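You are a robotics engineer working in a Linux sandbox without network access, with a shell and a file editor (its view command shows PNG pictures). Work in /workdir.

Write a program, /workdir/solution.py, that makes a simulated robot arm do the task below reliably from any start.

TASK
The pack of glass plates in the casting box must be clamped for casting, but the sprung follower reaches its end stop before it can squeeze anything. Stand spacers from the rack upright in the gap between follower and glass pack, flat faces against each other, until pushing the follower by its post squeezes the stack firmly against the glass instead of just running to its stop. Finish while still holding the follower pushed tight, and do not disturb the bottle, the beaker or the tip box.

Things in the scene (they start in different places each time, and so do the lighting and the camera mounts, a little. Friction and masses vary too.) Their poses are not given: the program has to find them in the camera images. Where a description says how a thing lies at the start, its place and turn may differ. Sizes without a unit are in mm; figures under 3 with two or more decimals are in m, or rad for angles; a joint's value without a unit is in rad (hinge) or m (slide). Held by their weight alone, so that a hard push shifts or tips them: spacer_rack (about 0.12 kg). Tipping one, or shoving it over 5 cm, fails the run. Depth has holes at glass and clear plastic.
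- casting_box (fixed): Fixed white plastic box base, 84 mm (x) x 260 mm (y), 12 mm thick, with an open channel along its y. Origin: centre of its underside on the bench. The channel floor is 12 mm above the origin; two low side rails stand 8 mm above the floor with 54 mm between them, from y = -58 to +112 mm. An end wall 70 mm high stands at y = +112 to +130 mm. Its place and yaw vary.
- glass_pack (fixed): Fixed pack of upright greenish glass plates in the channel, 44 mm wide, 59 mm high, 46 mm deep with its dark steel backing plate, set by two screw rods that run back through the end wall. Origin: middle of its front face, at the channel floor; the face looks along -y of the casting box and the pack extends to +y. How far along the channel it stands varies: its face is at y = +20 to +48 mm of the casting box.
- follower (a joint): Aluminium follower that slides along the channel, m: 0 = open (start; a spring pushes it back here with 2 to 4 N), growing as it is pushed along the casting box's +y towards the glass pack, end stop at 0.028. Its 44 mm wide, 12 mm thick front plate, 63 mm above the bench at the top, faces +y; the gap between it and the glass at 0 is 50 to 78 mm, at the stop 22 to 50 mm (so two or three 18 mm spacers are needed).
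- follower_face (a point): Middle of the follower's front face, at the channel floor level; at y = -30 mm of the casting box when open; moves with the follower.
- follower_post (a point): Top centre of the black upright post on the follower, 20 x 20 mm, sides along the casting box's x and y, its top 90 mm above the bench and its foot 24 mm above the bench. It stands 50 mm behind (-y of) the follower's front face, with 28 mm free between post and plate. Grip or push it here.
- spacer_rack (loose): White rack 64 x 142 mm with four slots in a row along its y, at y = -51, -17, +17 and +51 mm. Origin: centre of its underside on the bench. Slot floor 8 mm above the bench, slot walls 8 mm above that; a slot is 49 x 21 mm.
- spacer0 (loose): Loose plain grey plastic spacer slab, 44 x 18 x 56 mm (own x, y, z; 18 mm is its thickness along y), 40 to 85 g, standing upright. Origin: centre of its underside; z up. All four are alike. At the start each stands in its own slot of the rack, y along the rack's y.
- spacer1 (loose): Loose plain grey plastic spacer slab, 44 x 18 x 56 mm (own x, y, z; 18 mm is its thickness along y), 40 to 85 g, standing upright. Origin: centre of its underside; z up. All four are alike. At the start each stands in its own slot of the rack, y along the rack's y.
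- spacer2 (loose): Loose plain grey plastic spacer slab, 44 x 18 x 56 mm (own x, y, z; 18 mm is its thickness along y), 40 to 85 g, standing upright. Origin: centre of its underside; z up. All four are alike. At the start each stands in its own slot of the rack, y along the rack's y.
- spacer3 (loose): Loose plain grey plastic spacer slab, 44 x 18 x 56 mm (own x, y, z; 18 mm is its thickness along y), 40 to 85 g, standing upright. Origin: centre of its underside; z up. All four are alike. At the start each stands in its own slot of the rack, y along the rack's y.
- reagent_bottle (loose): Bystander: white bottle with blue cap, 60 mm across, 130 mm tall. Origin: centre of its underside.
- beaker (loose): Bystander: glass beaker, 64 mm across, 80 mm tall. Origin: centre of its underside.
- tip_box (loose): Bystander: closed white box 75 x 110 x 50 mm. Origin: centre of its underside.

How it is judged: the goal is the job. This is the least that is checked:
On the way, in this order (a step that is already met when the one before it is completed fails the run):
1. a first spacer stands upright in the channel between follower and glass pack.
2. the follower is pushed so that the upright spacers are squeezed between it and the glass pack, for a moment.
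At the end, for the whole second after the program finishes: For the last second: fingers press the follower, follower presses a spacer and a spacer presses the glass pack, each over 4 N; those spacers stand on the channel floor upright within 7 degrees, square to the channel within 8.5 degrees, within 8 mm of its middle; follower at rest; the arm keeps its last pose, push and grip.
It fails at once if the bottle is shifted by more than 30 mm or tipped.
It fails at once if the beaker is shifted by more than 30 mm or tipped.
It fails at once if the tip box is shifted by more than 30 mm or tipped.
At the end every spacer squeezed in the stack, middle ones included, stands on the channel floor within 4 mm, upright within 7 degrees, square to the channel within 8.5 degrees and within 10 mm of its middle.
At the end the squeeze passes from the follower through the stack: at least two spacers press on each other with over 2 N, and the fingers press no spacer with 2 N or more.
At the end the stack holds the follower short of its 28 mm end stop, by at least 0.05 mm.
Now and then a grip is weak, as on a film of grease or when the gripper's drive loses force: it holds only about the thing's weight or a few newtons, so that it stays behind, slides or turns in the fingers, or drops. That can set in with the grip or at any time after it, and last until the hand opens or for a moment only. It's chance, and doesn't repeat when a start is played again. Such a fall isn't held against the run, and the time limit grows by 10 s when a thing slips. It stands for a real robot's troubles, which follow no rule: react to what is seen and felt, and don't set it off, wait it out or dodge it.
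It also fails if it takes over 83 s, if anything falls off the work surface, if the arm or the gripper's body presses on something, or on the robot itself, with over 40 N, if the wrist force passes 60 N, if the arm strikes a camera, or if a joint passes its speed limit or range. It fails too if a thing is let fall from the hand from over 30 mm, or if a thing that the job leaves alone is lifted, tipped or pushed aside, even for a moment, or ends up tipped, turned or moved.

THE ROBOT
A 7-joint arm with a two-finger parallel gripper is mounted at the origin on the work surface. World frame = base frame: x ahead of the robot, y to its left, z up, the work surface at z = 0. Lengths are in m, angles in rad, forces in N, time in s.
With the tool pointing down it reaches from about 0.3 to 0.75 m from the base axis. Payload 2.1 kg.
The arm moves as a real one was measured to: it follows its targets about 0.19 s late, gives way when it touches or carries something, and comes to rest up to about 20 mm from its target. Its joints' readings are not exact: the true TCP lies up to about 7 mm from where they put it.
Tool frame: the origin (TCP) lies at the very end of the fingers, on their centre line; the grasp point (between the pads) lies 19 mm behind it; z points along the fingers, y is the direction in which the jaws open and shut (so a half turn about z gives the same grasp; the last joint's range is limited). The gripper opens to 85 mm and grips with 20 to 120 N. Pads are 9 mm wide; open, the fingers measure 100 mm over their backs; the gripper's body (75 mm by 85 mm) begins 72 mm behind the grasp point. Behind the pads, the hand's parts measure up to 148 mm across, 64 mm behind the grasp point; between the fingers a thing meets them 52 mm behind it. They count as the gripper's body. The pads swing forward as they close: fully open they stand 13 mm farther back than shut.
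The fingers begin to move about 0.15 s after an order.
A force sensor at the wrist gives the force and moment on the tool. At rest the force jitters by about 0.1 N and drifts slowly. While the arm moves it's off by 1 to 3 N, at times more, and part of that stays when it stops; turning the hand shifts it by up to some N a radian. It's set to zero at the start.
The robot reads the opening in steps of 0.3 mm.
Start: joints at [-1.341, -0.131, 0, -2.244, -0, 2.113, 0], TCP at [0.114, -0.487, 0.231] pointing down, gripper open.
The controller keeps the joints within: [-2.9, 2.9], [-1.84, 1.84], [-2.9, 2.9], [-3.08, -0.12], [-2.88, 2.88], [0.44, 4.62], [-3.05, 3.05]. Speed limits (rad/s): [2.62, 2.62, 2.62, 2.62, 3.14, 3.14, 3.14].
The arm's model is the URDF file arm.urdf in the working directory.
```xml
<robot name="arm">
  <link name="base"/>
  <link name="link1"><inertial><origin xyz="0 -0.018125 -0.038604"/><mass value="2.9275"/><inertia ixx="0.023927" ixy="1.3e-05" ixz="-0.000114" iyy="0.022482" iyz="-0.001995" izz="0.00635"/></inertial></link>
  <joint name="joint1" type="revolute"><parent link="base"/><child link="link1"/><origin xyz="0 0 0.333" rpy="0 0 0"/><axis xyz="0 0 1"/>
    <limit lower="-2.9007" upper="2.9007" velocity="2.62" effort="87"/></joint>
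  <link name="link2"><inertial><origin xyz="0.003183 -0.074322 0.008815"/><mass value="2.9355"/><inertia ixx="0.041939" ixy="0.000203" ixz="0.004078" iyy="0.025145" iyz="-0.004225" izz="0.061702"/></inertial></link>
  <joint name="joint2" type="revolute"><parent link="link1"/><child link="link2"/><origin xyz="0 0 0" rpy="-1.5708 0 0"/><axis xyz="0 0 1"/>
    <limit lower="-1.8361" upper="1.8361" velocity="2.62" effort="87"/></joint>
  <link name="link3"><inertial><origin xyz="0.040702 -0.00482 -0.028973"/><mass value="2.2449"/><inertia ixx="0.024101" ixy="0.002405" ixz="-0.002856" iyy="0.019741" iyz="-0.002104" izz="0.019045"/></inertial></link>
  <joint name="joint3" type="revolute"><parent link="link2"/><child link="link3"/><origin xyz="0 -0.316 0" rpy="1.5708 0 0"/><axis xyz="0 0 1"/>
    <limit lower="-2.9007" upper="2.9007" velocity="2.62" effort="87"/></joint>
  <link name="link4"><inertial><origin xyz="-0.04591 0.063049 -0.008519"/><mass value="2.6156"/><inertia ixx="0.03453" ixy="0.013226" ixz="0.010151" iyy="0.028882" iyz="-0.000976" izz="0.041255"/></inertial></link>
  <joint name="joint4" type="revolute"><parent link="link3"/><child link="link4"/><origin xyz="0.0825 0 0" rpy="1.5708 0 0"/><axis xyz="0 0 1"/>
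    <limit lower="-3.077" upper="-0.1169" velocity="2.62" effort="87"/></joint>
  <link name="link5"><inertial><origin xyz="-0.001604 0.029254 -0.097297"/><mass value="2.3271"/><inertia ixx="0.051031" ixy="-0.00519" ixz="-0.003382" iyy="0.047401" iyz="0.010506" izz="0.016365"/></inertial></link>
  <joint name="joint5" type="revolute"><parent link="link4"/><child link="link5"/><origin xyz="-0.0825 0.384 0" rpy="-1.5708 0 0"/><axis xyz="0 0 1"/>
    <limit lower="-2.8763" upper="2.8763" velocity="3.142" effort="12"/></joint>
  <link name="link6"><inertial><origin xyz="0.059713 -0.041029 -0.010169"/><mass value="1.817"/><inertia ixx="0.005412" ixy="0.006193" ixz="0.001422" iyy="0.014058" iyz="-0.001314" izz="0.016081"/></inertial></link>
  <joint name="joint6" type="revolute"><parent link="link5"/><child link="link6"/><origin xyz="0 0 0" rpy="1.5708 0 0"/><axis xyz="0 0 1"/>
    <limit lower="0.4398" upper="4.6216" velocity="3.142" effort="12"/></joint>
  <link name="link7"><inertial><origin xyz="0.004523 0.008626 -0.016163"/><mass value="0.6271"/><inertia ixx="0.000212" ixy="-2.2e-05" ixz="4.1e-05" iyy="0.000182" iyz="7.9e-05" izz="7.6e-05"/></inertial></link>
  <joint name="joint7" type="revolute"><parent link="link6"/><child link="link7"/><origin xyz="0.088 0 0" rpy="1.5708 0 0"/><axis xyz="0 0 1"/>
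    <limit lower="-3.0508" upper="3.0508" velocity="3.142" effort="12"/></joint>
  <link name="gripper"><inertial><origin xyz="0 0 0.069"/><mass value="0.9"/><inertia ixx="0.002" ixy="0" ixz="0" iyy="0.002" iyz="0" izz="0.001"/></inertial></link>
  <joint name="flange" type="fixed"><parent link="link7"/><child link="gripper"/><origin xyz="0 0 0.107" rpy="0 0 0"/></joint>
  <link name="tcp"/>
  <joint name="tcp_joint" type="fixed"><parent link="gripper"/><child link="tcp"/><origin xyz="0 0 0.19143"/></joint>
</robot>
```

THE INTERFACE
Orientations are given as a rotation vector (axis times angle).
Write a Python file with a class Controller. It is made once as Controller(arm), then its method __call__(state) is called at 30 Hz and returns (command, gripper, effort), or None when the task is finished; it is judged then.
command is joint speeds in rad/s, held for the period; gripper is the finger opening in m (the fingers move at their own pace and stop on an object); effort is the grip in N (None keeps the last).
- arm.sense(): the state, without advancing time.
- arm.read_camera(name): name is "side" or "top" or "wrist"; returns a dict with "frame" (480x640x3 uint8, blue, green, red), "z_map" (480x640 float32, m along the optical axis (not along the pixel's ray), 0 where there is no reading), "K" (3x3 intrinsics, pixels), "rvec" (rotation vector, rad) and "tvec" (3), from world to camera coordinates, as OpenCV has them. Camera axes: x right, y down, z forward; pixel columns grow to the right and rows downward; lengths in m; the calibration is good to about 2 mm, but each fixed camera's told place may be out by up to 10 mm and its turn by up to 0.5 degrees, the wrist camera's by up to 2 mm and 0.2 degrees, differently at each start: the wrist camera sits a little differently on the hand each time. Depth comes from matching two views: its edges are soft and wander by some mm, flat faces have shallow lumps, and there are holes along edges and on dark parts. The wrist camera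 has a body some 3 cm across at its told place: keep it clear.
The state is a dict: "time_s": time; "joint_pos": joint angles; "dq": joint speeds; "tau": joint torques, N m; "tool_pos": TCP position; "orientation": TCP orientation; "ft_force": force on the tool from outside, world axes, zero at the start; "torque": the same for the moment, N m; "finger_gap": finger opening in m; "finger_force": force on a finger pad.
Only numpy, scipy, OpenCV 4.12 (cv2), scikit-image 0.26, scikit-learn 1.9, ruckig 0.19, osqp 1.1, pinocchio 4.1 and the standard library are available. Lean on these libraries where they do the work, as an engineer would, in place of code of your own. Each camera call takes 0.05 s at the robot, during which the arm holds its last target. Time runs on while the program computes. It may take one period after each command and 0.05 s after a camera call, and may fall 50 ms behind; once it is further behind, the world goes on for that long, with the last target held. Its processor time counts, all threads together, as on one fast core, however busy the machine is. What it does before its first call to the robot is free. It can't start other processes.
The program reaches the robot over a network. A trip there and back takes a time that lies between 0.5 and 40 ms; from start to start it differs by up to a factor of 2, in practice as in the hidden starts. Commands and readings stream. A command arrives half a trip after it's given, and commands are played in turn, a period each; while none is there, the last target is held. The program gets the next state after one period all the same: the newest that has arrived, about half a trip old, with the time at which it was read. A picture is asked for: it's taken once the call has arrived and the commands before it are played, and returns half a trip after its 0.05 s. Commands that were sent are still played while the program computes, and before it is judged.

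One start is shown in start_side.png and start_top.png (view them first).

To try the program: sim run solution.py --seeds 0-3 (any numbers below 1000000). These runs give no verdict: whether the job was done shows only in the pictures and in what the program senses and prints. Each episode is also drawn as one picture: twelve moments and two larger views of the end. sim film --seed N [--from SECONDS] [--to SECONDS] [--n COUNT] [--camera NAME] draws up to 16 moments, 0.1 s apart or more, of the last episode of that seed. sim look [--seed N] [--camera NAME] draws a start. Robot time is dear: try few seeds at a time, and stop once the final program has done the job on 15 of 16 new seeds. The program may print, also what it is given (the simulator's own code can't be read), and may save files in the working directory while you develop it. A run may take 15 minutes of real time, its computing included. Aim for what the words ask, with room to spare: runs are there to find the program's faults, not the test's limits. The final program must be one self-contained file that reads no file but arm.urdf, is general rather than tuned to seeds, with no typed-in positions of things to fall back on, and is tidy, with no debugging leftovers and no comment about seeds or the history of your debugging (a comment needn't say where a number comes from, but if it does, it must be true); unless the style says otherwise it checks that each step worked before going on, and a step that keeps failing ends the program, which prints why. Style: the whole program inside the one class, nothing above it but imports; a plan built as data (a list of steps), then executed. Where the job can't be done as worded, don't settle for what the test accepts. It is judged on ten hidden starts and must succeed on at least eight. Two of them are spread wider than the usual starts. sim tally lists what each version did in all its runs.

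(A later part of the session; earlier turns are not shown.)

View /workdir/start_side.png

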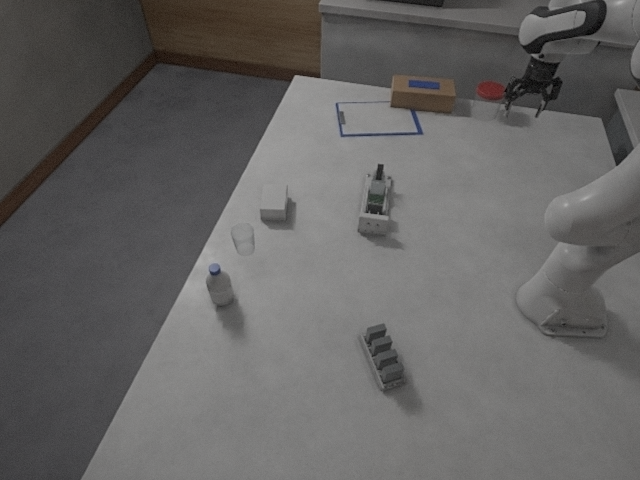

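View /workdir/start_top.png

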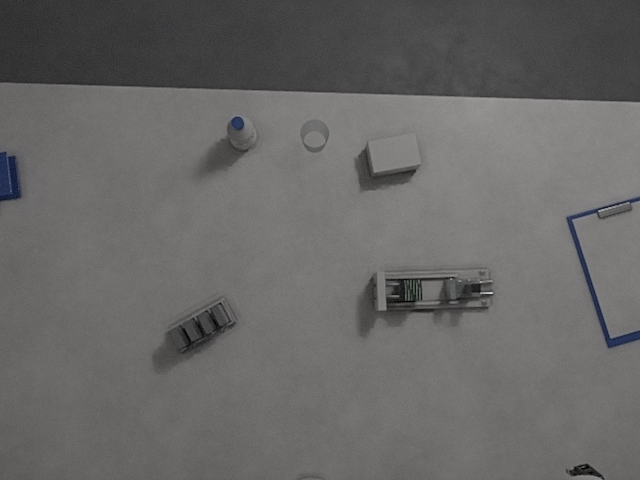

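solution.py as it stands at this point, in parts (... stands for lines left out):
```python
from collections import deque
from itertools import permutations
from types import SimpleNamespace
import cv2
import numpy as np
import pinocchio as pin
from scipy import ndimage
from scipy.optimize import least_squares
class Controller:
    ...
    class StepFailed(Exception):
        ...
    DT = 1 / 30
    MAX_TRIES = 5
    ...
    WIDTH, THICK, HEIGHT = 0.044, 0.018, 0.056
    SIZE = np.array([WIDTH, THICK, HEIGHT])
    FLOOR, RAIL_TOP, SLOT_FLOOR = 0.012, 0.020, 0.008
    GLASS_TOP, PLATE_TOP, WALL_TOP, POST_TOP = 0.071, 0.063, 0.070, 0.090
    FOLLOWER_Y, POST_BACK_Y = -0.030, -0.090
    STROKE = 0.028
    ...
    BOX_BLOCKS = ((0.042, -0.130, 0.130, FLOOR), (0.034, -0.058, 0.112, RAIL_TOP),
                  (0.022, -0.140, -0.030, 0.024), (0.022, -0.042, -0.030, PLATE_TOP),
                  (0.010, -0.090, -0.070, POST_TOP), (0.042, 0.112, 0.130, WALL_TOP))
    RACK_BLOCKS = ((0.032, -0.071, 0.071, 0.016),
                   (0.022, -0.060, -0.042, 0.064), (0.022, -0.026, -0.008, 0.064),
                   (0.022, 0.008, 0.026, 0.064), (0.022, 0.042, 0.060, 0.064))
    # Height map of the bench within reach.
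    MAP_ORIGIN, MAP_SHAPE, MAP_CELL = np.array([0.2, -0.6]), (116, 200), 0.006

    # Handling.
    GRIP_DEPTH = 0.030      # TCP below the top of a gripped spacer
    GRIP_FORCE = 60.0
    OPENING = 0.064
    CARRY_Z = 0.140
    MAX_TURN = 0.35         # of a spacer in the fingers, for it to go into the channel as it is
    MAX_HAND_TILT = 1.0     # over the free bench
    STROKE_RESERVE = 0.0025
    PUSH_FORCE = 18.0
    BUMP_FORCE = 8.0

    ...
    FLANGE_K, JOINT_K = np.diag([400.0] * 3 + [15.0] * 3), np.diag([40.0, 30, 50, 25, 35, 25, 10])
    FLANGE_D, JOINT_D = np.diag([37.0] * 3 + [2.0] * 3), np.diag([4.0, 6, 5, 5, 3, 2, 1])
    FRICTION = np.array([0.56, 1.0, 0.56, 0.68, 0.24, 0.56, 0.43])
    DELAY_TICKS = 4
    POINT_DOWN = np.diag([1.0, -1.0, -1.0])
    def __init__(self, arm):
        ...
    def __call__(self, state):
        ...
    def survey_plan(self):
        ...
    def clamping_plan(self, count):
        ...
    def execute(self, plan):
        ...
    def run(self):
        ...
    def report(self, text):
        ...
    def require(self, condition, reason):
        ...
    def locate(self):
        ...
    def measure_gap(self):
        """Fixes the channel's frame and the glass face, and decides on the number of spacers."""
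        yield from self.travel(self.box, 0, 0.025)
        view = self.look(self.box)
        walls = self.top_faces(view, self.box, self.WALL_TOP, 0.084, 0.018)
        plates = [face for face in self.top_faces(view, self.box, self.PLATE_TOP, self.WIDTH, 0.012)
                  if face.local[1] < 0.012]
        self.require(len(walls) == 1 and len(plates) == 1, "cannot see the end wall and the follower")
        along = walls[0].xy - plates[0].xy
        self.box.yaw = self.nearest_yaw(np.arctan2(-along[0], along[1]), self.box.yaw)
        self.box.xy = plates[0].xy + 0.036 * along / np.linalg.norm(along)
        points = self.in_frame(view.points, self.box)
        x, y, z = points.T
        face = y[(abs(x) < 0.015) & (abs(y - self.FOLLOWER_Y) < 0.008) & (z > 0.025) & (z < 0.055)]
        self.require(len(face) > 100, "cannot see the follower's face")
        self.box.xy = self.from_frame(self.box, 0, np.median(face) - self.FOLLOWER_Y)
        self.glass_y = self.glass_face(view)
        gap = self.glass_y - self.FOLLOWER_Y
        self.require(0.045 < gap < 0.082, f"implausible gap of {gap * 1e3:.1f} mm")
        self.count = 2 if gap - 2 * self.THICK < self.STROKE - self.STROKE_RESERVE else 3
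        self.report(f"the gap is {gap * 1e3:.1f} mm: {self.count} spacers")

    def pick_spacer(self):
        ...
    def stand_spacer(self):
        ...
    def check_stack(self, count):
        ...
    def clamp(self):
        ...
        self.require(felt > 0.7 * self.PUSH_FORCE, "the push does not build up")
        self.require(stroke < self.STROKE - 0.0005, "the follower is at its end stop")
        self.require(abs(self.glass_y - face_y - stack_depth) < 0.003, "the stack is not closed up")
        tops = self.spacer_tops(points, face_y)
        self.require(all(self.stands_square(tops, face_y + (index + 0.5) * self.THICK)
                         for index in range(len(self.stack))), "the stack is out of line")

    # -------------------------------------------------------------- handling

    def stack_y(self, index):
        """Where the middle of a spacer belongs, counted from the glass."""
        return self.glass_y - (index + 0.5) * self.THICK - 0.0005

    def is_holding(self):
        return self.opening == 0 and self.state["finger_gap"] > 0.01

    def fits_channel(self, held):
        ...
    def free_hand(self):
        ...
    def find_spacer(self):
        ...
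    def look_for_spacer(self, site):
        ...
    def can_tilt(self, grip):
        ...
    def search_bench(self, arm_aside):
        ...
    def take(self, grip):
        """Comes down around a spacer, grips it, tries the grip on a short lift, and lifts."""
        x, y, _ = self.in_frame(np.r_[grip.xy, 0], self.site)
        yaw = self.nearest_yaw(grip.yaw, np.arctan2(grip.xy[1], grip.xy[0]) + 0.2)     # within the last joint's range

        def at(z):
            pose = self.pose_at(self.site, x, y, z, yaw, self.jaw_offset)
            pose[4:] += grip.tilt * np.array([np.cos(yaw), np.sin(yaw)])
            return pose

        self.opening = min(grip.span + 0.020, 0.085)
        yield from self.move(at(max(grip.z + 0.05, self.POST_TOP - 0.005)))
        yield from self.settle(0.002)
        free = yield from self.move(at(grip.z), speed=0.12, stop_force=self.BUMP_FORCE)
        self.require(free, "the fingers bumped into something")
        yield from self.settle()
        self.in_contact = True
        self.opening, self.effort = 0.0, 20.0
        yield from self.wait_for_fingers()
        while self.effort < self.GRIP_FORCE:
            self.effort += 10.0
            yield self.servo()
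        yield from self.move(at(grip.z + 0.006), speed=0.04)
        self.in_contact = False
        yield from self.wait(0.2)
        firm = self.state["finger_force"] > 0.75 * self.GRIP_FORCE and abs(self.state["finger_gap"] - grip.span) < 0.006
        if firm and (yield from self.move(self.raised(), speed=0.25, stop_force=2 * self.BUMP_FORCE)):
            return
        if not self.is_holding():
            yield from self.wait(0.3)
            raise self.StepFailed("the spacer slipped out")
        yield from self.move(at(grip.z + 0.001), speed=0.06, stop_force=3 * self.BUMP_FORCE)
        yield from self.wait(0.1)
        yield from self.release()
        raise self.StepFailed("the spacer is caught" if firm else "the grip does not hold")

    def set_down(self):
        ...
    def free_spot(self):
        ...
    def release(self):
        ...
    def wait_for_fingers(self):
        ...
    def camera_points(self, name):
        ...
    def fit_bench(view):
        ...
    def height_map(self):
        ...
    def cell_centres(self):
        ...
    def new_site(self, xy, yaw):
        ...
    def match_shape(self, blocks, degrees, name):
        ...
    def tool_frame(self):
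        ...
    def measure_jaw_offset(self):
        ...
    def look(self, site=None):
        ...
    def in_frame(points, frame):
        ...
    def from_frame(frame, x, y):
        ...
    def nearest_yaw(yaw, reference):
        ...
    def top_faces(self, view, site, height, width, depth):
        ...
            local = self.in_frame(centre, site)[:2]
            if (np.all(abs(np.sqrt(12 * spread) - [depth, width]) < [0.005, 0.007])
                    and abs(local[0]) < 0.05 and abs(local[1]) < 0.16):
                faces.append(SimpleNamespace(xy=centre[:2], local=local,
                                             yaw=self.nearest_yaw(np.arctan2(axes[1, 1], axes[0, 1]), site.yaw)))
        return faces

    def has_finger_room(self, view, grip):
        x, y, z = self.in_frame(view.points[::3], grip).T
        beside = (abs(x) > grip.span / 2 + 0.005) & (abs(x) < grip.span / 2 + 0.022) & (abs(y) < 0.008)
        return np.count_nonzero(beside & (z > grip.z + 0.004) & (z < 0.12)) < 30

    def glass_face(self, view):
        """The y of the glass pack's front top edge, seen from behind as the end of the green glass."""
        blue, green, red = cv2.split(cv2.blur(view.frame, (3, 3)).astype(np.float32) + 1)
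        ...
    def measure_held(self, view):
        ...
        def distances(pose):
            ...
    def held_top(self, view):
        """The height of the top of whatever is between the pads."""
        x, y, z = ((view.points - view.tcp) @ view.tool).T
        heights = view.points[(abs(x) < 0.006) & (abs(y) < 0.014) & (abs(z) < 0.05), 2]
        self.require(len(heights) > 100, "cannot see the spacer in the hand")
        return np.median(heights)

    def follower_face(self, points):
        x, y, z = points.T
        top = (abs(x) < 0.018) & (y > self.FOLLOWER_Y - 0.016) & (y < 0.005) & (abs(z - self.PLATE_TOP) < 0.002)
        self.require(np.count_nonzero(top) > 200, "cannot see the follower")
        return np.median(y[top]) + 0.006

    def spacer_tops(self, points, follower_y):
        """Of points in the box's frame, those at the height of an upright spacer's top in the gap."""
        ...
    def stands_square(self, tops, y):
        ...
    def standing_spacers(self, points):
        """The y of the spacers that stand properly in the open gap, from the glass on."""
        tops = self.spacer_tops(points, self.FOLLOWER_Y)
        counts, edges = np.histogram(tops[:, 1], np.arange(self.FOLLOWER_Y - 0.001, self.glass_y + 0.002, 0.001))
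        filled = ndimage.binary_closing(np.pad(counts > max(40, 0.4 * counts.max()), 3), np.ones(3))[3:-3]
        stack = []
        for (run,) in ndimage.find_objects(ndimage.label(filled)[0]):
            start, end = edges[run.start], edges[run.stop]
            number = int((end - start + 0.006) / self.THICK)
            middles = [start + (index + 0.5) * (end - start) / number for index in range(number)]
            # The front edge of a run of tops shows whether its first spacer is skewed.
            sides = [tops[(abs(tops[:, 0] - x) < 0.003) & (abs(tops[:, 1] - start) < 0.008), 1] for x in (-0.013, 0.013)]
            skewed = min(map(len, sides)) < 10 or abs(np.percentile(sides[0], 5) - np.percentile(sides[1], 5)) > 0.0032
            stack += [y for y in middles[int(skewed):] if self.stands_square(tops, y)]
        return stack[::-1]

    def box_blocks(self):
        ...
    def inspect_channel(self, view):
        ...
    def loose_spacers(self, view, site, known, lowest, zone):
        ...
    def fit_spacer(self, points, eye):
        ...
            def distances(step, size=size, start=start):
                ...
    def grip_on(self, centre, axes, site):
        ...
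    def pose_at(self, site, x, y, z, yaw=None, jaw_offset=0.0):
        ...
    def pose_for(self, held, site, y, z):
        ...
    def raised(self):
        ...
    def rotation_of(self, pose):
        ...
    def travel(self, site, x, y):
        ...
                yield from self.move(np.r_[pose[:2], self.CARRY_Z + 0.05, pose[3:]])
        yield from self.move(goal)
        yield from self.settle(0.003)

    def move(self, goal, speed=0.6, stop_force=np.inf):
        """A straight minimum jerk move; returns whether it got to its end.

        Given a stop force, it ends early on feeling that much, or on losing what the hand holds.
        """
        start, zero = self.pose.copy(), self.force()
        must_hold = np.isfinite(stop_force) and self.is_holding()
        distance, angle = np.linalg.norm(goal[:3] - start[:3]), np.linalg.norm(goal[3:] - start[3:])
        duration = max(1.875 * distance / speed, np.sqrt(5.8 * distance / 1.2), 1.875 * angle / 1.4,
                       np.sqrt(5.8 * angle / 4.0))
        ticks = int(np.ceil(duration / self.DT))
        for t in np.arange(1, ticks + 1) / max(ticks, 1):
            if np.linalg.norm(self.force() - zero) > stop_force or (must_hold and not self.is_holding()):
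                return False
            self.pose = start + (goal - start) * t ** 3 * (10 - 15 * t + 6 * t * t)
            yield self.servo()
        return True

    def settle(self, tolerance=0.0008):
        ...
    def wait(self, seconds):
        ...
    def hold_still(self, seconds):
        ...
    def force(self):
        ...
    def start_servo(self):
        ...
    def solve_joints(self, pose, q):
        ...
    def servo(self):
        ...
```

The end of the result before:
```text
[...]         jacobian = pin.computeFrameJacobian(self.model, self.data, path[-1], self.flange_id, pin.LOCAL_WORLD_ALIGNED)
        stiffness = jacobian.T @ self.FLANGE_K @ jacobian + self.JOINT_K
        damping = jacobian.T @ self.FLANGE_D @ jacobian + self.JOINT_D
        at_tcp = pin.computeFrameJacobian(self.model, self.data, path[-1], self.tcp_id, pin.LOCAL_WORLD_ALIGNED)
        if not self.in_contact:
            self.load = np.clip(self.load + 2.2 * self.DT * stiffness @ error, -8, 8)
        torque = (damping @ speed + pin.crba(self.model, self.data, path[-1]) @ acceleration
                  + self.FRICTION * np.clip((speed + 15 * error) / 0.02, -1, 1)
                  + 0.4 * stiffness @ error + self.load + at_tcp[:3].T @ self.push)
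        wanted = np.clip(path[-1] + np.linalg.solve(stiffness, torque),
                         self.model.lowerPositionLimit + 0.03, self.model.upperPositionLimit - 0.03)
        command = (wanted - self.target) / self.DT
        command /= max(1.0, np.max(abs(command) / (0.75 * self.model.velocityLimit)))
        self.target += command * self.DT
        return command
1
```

```bash
cd /workdir; cat > dev/edit6.py <<'E'
s=open('solution.py').read()
def rep(a,b):
    global s
    assert s.count(a)==1,(a,s.count(a));s=s.replace(a,b)
rep("CARRY_Z = 0.140","CARRY_Z = 0.150         # even a spacer that has slid to the fingertips clears the post")
rep("must_hold = np.isfinite(stop_force) and self.is_holding()","must_hold = np.isfinite(stop_force) and goal[2] < start[2] and self.is_holding()")
rep("or on losing what the hand holds.","or on losing what it lowers.")
rep('''        if firm and (yield from self.move(self.raised(), speed=0.25, stop_force=2 * self.BUMP_FORCE)):
            return
        if not self.is_holding():
            yield from self.wait(0.3)
            raise self.StepFailed("the spacer slipped out")
        yield from self.move(at(grip.z + 0.001), speed=0.06, stop_force=3 * self.BUMP_FORCE)
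        yield from self.wait(0.1)
        yield from self.release()
        raise self.StepFailed("the spacer is caught" if firm else "the grip does not hold")
''','''        lifted = firm and (yield from self.move(self.raised(), speed=0.25, stop_force=2 * self.BUMP_FORCE))
        if not lifted:
            yield from self.move(at(grip.z + 0.001), speed=0.06, stop_force=3 * self.BUMP_FORCE)
            yield from self.wait(0.1)
            yield from self.release()
        self.require(firm, "the grip does not hold")
        self.require(lifted, "the spacer is caught")
        self.require(self.is_holding(), "the spacer slipped out")
''')
rep("""            sides = [tops[(abs(tops[:, 0] - x) < 0.003) & (abs(tops[:, 1] - start) < 0.008), 1] for x in (-0.013, 0.013)]
""","""            front = tops[abs(tops[:, 1] - start) < 0.008]
            sides = [front[abs(front[:, 0] - x) < 0.003, 1] for x in (-0.013, 0.013)]
""")
rep("""        self.box.xy = plates[0].xy + 0.036 * along / np.linalg.norm(along)
""","""        self.box.xy = plates[0].xy + (0.006 - self.FOLLOWER_Y) * along / np.linalg.norm(along)
""")
rep('''    def follower_face(self, points):
''','''    def follower_face(self, points):
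        """The y of the follower's face, from the top of its plate; points are in the box's frame."""
''')
rep('''    def has_finger_room(self, view, grip):
''','''    def has_finger_room(self, view, grip):
        """Whether the open fingers can come down on both sides of a spacer."""
''')
rep('''    # -------------------------------------------------------------- handling
''','''    # -------------------------------------------------------------- handling
    # A grip is a place (xy, z), the yaw of the jaws, the span between them, the spacer's lean and the hand's tilt.
''')
open('solution.py','w').write(s)
E
python3 dev/edit6.py; sed -n 305,620p solution.py
cat > dev/t3.py <<'E'
import sys,pickle,glob;sys.path.insert(0,'.')
import numpy as np
from solution import Controller
for f in sorted(glob.glob('data/run_*'))[::2]:
    e=pickle.load(open(f,'rb'));top=[p for p in e['pics'] if p['name']=='top'][0]
    class A:
        def read_camera(s,n):return top
    c=Controller(A());c.heights,seen=c.height_map();H=c.heights.copy();out=[]
    def req(cond,r): out.append(round(float(sys._getframe(1).f_locals['misfit']),2))
    c.require=req
    for b,dg,r in ((c.BOX_BLOCKS,360,.16),(c.RACK_BLOCKS,180,.09)):
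        c.heights=H.copy();s=c.match_shape(b,dg,'');c.heights[np.linalg.norm(c.cell_centres()-s.xy,axis=-1)<r]=0;c.match_shape(b,dg,'')
    print(f,out,e['box'].xy.round(2),round(e['box'].yaw,2),e['rack'].xy.round(2),round(e['rack'].yaw,2))
E
python3 dev/t3.py
```

```text
        """Returns the grip for the most upright spacer at a site that the fingers can get at, or None."""
        yield from self.travel(site, 0, 0)
        view = self.look(site)
        top, lowest = (self.SLOT_FLOOR + self.HEIGHT, 0.021) if site is self.rack else (self.HEIGHT, 0.008)
        faces = self.top_faces(view, site, top, self.WIDTH, self.THICK)
        known = [(face, ((self.WIDTH / 2, -self.THICK / 2, self.THICK / 2, top),)) for face in faces]
        known.append((self.box, self.box_blocks() + ((0.03, -0.03, 0.05, self.GLASS_TOP),)))
        grips = [SimpleNamespace(xy=face.xy, yaw=face.yaw, z=top - self.GRIP_DEPTH, span=self.WIDTH, lean=0.0, tilt=0.0)
                 for face in faces if abs(self.in_frame(np.r_[face.xy, 0], self.box)[:2] / [0.04, 0.13]).max() > 1]
        grips += self.loose_spacers(view, site, known, lowest, (0.07, -0.10, 0.10))
        for grip in grips:
            grip.is_last = len(grips) == 1
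            # A lying spacer is turned upright by tilting the hand one way now and the other way to set it down.
            if grip.lean > self.MAX_HAND_TILT and (any(site is spot for spot in self.spots) or self.can_tilt(grip)):
                grip.tilt = np.pi / 4
        return min((grip for grip in grips if self.has_finger_room(view, grip)), default=None,
                   key=lambda grip: (round(grip.lean - grip.tilt, 1), np.linalg.norm(grip.xy - self.box.xy)))

    def can_tilt(self, grip):
        """Whether the hand can lean over a lying spacer: sideways, within reach and over free bench."""
        lane = np.array([self.from_frame(grip, 0, -y) for y in (0.0, 0.07, 0.14, 0.21)])
        room = ndimage.map_coordinates(self.clearance, ((lane - self.MAP_ORIGIN) / self.MAP_CELL).T, order=0)
        reach = np.linalg.norm(lane, axis=1)
        sideways = abs(grip.yaw - np.arctan2(grip.xy[1], grip.xy[0])) < 0.6
        return sideways and room[1:3].min() > 0.07 and room[3] > 0.04 and 0.36 < reach.min() and reach.max() < 0.68

    def search_bench(self, arm_aside):
        """Notes as sources the things of a spacer's size that the top camera newly sees on the bench."""
        if arm_aside:
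            yield from self.move(self.start_pose)
            yield from self.settle(0.005)
        heights, seen = self.height_map()
        labels, count = ndimage.label(ndimage.binary_opening(seen & (heights - self.heights > 0.010), np.ones((2, 2))))
        for label in range(1, count + 1):
            cells = self.cell_centres()[labels == label]
            xy = cells.mean(axis=0)
            x, y, _ = self.in_frame(np.r_[xy, 0], self.box)
            if (15 < len(cells) < 250 and heights[labels == label].max() < 0.075
                    and 0.32 < np.linalg.norm(xy) < 0.72 and (abs(x) > 0.05 or abs(y) > 0.14)):
                self.sources.append(self.new_site(xy, 0.0))

    def take(self, grip):
        """Comes down around a spacer, grips it, tries the grip on a short lift, and lifts."""
        x, y, _ = self.in_frame(np.r_[grip.xy, 0], self.site)
        yaw = self.nearest_yaw(grip.yaw, np.arctan2(grip.xy[1], grip.xy[0]) + 0.2)     # within the last joint's range

        def at(z):
            pose = self.pose_at(self.site, x, y, z, yaw, self.jaw_offset)
            pose[4:] += grip.tilt * np.array([np.cos(yaw), np.sin(yaw)])
            return pose

        self.opening = min(grip.span + 0.020, 0.085)
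        yield from self.move(at(max(grip.z + 0.05, self.POST_TOP - 0.005)))
        yield from self.settle(0.002)
        free = yield from self.move(at(grip.z), speed=0.12, stop_force=self.BUMP_FORCE)
        self.require(free, "the fingers bumped into something")
        yield from self.settle()
        self.in_contact = True
        self.opening, self.effort = 0.0, 20.0
        yield from self.wait_for_fingers()
        while self.effort < self.GRIP_FORCE:
            self.effort += 10.0
            yield self.servo()
        yield from self.move(at(grip.z + 0.006), speed=0.04)
        self.in_contact = False
        yield from self.wait(0.2)
        firm = self.state["finger_force"] > 0.75 * self.GRIP_FORCE and abs(self.state["finger_gap"] - grip.span) < 0.006
        lifted = firm and (yield from self.move(self.raised(), speed=0.25, stop_force=2 * self.BUMP_FORCE))
        if not lifted:
            yield from self.move(at(grip.z + 0.001), speed=0.06, stop_force=3 * self.BUMP_FORCE)
            yield from self.wait(0.1)
            yield from self.release()
        self.require(firm, "the grip does not hold")
        self.require(lifted, "the spacer is caught")
        self.require(self.is_holding(), "the spacer slipped out")

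    def set_down(self):
        """Puts the held spacer on a free place of the bench, upright if the hand can tilt that far."""
        for _ in range(self.MAX_TRIES):
            if not self.is_holding():
                return
            spot = self.free_spot()
            self.spots.append(spot)
            yield from self.travel(spot, 0, 0)
            view = self.look(spot)
            x, y, z = self.in_frame(view.points, spot).T
            if self.is_holding() and np.count_nonzero((np.hypot(x, y) < 0.07) & (z > 0.012) & (z < 0.07)) < 300:
                break
        else:
            raise self.StepFailed("cannot find a free place to set the spacer down")
        try:
            held = self.measure_held(view)
        except self.StepFailed:
            held = None
        upright = held is not None and abs(held.turn) < self.MAX_HAND_TILT
        goal = self.pose_for(held, spot, 0, -0.002) if upright else self.pose_at(spot, 0, 0, 0.0)
        yield from self.move(goal + [0, 0, 0.025 if upright else 0.045, 0, 0, 0], speed=0.25)
        yield from self.settle(0.002)
        yield from self.move(goal, speed=0.05, stop_force=0.6 * self.BUMP_FORCE)
        self.in_contact = True
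        yield from self.wait(0.25)
        yield from self.release()
        rack_first = not upright and any(site is self.rack for site in self.sources[:1])
        self.sources.insert(int(rack_first), spot)
        self.report(f"{'stood' if upright else 'laid'} a spacer on the bench")

    def free_spot(self):
        """A near place in easy reach with free bench around it, and along y, where a tilted hand leans."""
        cells = self.cell_centres()
        room = self.clearance
        for spot in self.spots + self.sources:
            room = np.minimum(room, np.linalg.norm(cells - spot.xy, axis=-1) - 0.03)
        lane = ndimage.minimum_filter1d(room, round(0.24 / self.MAP_CELL), axis=1)
        cost = (np.linalg.norm(cells - self.pose[:2], axis=-1)
                + 30 * np.maximum(0.10 - room, 0) + 10 * np.maximum(0.07 - lane, 0))
        cost[(cells[..., 0] < 0.34) | (abs(cells[..., 1]) > 0.24) | (np.linalg.norm(cells, axis=-1) > 0.60)] = np.inf
        return self.new_site(cells.reshape(-1, 2)[cost.argmin()], 0.0)

    def release(self):
        self.opening = min(self.state["finger_gap"] + 0.022, 0.085)
        yield from self.wait_for_fingers()
        self.in_contact = False
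        yield from self.move(self.raised(), speed=0.25)

    def wait_for_fingers(self):
        yield from self.wait(0.3)
        gaps = deque(maxlen=4)
        for _ in range(round(1.5 / self.DT)):
            gaps.append(self.state["finger_gap"])
            if len(gaps) == gaps.maxlen and np.ptp(gaps) < 0.0004:
                return
            yield self.servo()

    # ------------------------------------------------------------ perception

    def camera_points(self, name):
        """A picture with every pixel's ray and point in the base frame."""
        shot = self.arm.read_camera(name)
        depth, K = shot["z_map"], shot["K"]
        rotation = pin.exp3(np.ravel(shot["rvec"]).astype(float))
        eye = -rotation.T @ np.ravel(shot["tvec"])
        v, u = np.indices(depth.shape, dtype=np.float32)
        rays = np.dstack([u, v, np.ones_like(u)]) @ (np.linalg.inv(K).T @ rotation).astype(np.float32)
        grid = eye.astype(np.float32) + rays * depth[..., None]
        return SimpleNamespace(frame=shot["frame"], valid=depth > 0, eye=eye, rays=rays, grid=grid)

    @staticmethod
    def fit_bench(view):
        """The bench as z = a x + b y + c."""
        points = view.grid[::6, ::6][view.valid[::6, ::6]].astype(float)
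        points = points[abs(points[:, 2]) < 0.03]
        design = np.c_[points[:, :2], np.ones(len(points))]
        keep = np.ones(len(points), bool)
        for _ in range(6):
            plane = np.linalg.lstsq(design[keep], points[keep, 2], rcond=None)[0]
            error = abs(design @ plane - points[:, 2])
            keep = error < 3 * np.median(error)
        return plane

    def height_map(self):
        """Heights over the bench from the top camera, and which cells were seen."""
        view = self.camera_points("top")
        plane = self.fit_bench(view)
        points = view.grid[view.valid & (view.grid[..., 2] < 0.2)]      # anything higher is the arm
        heights = points[:, 2] - points[:, :2] @ plane[:2] - plane[2]
        edges = [origin + self.MAP_CELL * np.arange(n + 1) for origin, n in zip(self.MAP_ORIGIN, self.MAP_SHAPE)]
        counts = np.histogram2d(*points[:, :2].T, edges)[0]
        sums = np.histogram2d(*points[:, :2].T, edges, weights=np.clip(heights, 0, 0.15))[0]
        known = counts > 0
        nearest = ndimage.distance_transform_edt(~known, return_distances=False, return_indices=True)
        return (sums / np.maximum(counts, 1))[tuple(nearest)].astype(np.float32), known

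    def cell_centres(self):
        return self.MAP_ORIGIN + (np.dstack(np.indices(self.MAP_SHAPE)) + 0.5) * self.MAP_CELL

    def new_site(self, xy, yaw):
        """A frame on the bench, with the levelling that the wrist camera found last."""
        return SimpleNamespace(xy=xy, yaw=yaw, tilt=self.site.tilt, bench_z=self.site.bench_z)

    def match_shape(self, blocks, degrees, name):
        """The place and yaw at which a shape fits the height map best."""
        half_x, half_y = blocks[0][0] + 0.016, blocks[0][2] + 0.024
        radius = int(np.hypot(half_x, half_y) / self.MAP_CELL) + 1
        i, j = np.mgrid[-radius:radius + 1, -radius:radius + 1] * self.MAP_CELL
        padded = np.pad(self.heights, radius)
        best = (np.inf, None, None)
        for yaw in np.radians(np.arange(-degrees / 2, degrees / 2, 6)):
            x, y = np.cos(yaw) * i + np.sin(yaw) * j, np.cos(yaw) * j - np.sin(yaw) * i
            shape = np.zeros(x.shape, np.float32)
            for half, start, end, top in blocks:
                shape[(abs(x) < half) & (y > start) & (y < end)] = top
            mask = (abs(x) < half_x) & (abs(y) < half_y)
            if blocks is self.BOX_BLOCKS:
                mask &= ~((abs(x) < 0.028) & (y > 0.012) & (y < 0.112))     # the glass pack's place varies
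            shape = cv2.GaussianBlur(shape, (0, 0), 0.6) * mask
            misfit = (cv2.matchTemplate(padded ** 2, mask.astype(np.float32), cv2.TM_CCORR)
                      - 2 * cv2.matchTemplate(padded, shape, cv2.TM_CCORR) + np.sum(shape ** 2))
            cell = np.unravel_index(misfit.argmin(), misfit.shape)
            best = min(best, (misfit[cell] / np.sum(shape ** 2), yaw, cell))
        misfit, yaw, cell = best
        self.require(misfit < 0.45, f"cannot find the {name}")
        return self.new_site(self.cell_centres()[cell], yaw)

    def tool_frame(self):
        return np.asarray(self.state["tool_pos"], float), pin.exp3(np.asarray(self.state["orientation"], float))

    def measure_jaw_offset(self):
        """Where the wrist camera sees the middle between the fingers, along the tool's y."""
        view = self.camera_points("wrist")
        tcp, rotation = self.tool_frame()
        x, y, z = ((view.grid[view.valid] - tcp) @ rotation).T
        pads = (abs(x) < 0.02) & (abs(y) < 0.065) & (z > -0.045) & (z < -0.015)
        left, right = y[pads & (y > 0)], y[pads & (y < 0)]
        self.require(min(len(left), len(right)) > 200, "cannot see the fingers")
        return (np.median(left) + np.median(right)) / 2

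    def look(self, site=None):
        """A wrist picture, levelled on the bench; given a site, renews that site's levelling.

        Errors in the joint readings show as a tilt of the bench about the TCP and a shift in height.
        """
        view = self.camera_points("wrist")
        tcp, rotation = self.tool_frame()
        if site is not None:
            a, b, c = self.fit_bench(view)
            site.tilt, site.bench_z = np.array([b, -a]), a * tcp[0] + b * tcp[1] + c
            self.site = site
        level = pin.exp3(np.r_[self.site.tilt, 0])
        view.tcp, view.tool = tcp - [0, 0, self.site.bench_z], level.T @ rotation
        shift = view.tcp - tcp @ level
        view.eye = view.eye @ level + shift
        view.grid = view.grid @ level.astype(np.float32) + shift.astype(np.float32)
        view.rays = view.rays @ level.astype(np.float32)
        view.points = view.grid[view.valid]
        return view

    @staticmethod
    def in_frame(points, frame):
        return (points - np.r_[frame.xy, 0]) @ pin.rpy.rpyToMatrix(0, 0, float(frame.yaw))

    @staticmethod
    def from_frame(frame, x, y):
        cos, sin = np.cos(frame.yaw), np.sin(frame.yaw)
        return frame.xy + [cos * x - sin * y, sin * x + cos * y]

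    @staticmethod
    def nearest_yaw(yaw, reference):
        """Of the yaws a half turn apart, the one nearest to the reference."""
        return reference + (yaw - reference + np.pi / 2) % np.pi - np.pi / 2

    def top_faces(self, view, site, height, width, depth):
        """Level rectangles of the given size at the given height near a site."""
        level = view.valid & (abs(view.grid[..., 2] - height) < 0.003)
        joined = cv2.morphologyEx(level.astype(np.uint8), cv2.MORPH_CLOSE, np.ones((3, 3)))
        joined = cv2.morphologyEx(joined, cv2.MORPH_OPEN, np.ones((5, 5)))
        count, labels, stats, _ = cv2.connectedComponentsWithStats(joined)
        faces = []
        for label in range(1, count):
            if stats[label, cv2.CC_STAT_AREA] < 300:
                continue
            points = view.grid[(labels == label) & level].astype(float)
            spread, axes = np.linalg.eigh(np.cov(points[:, :2].T))
            centre = points.mean(axis=0)
            local = self.in_frame(centre, site)[:2]
            if (np.all(abs(np.sqrt(12 * spread) - [depth, width]) < [0.005, 0.007])
                    and abs(local[0]) < 0.05 and abs(local[1]) < 0.16):
                faces.append(SimpleNamespace(xy=centre[:2], local=local,
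                                             yaw=self.nearest_yaw(np.arctan2(axes[1, 1], axes[0, 1]), site.yaw)))
        return faces

    def has_finger_room(self, view, grip):
        """Whether the open fingers can come down on both sides of a spacer."""
        x, y, z = self.in_frame(view.points[::3], grip).T
        beside = (abs(x) > grip.span / 2 + 0.005) & (abs(x) < grip.span / 2 + 0.022) & (abs(y) < 0.008)
        return np.count_nonzero(beside & (z > grip.z + 0.004) & (z < 0.12)) < 30

    def glass_face(self, view):
        """The y of the glass pack's front top edge, seen from behind as the end of the green glass."""
        blue, green, red = cv2.split(cv2.blur(view.frame, (3, 3)).astype(np.float32) + 1)
        greenness = 2 * green / (blue + red)
        glass = ~view.valid | (greenness > 1.15 * np.median(greenness[::8, ::8]))
        rays = view.rays.reshape(-1, 3)
        x, y, _ = self.in_frame(view.eye + rays * ((self.GLASS_TOP - view.eye[2]) / rays[:, 2:]), self.box).T
        strip = (abs(x) < 0.015) & (y > 0.005) & (y < 0.065)
        order = np.argsort(y[strip])
        balance = np.cumsum(np.where(glass.ravel()[strip][order], 1, -1))
        edge = balance.argmin()
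        self.require(balance[edge:].max() - balance[edge] > 500, "cannot see the glass pack")
        return y[strip][order][edge]

    def measure_held(self, view):
        """The held spacer's top centre in the tool frame, its turn about the jaw axis and its span there."""
        self.require(self.is_holding(), "the spacer is lost")
        gap = self.state["finger_gap"]
        span, depth = (self.WIDTH, self.THICK) if gap > 0.03 else (self.THICK, self.WIDTH)
        self.require(abs(gap - span) < 0.005, "the spacer is not held by its sides")
        size = np.array([depth, self.HEIGHT])
        x, y, z = ((view.points[view.points[:, 2] > self.POST_TOP + 0.004] - view.tcp) @ view.tool).T
        profile = np.c_[x, z][(abs(x) < 0.045) & (abs(y - self.jaw_offset) < 0.3 * span) & (abs(z) < 0.06)][::8]
        self.require(len(profile) > 100, "cannot see the spacer in the hand")

        def distances(pose):
            cos, sin = np.cos(pose[2]), np.sin(pose[2])
            return np.max(abs((profile - pose[:2]) @ [[cos, sin], [-sin, cos]]) - size / 2, axis=1)

        fits = []
        top = np.percentile(profile[:, 1], 10)
        for turn in (0, -0.5, 0.5, -1.0, 1.0, np.pi / 2):
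            start = [0, top + (self.HEIGHT * np.cos(turn) + depth * abs(np.sin(turn))) / 2, turn]
            fits.append(least_squares(distances, start, loss="cauchy", f_scale=0.001, x_scale=[0.01, 0.01, 0.3],
                                      max_nfev=25))
            if np.percentile(abs(fits[-1].fun), 90) < 0.0015:
                break
        fit = min(fits, key=lambda result: result.cost)
        self.require(np.median(abs(fit.fun)) < 0.0015, "cannot make out the spacer in the hand")
        turn = self.nearest_yaw(fit.x[2], 0)
data/run_4608_2065.pkl [0.11, 0.63, 0.1, 0.38] [ 0.46 -0.21] -0.31 [0.62 0.21] -0.21
data/run_4845_1898.pkl [0.18, 0.64, 0.07, 0.32] [0.48 0.19] -0.17 [ 0.49 -0.22] -0.21
data/run_4849_1899.pkl [0.17, 0.63, 0.07, 0.35] [0.48 0.19] -0.17 [ 0.49 -0.22] -0.21
data/run_4881_2672.pkl [0.11, 0.63, 0.06, 0.39] [ 0.49 -0.27] -0.31 [0.45 0.18] -0.31
data/run_4883_2671.pkl [0.11, 0.63, 0.07, 0.37] [ 0.49 -0.27] -0.31 [0.45 0.18] -0.31
data/run_5089_1904.pkl [0.13, 0.63, 0.1, 0.41] [0.51 0.19] 0.3 [ 0.54 -0.21] 0.21
data/run_5656_3145.pkl [0.15, 0.64, 0.1, 0.37] [ 0.57 -0.31] -0.35 [0.53 0.32] 0.1
```

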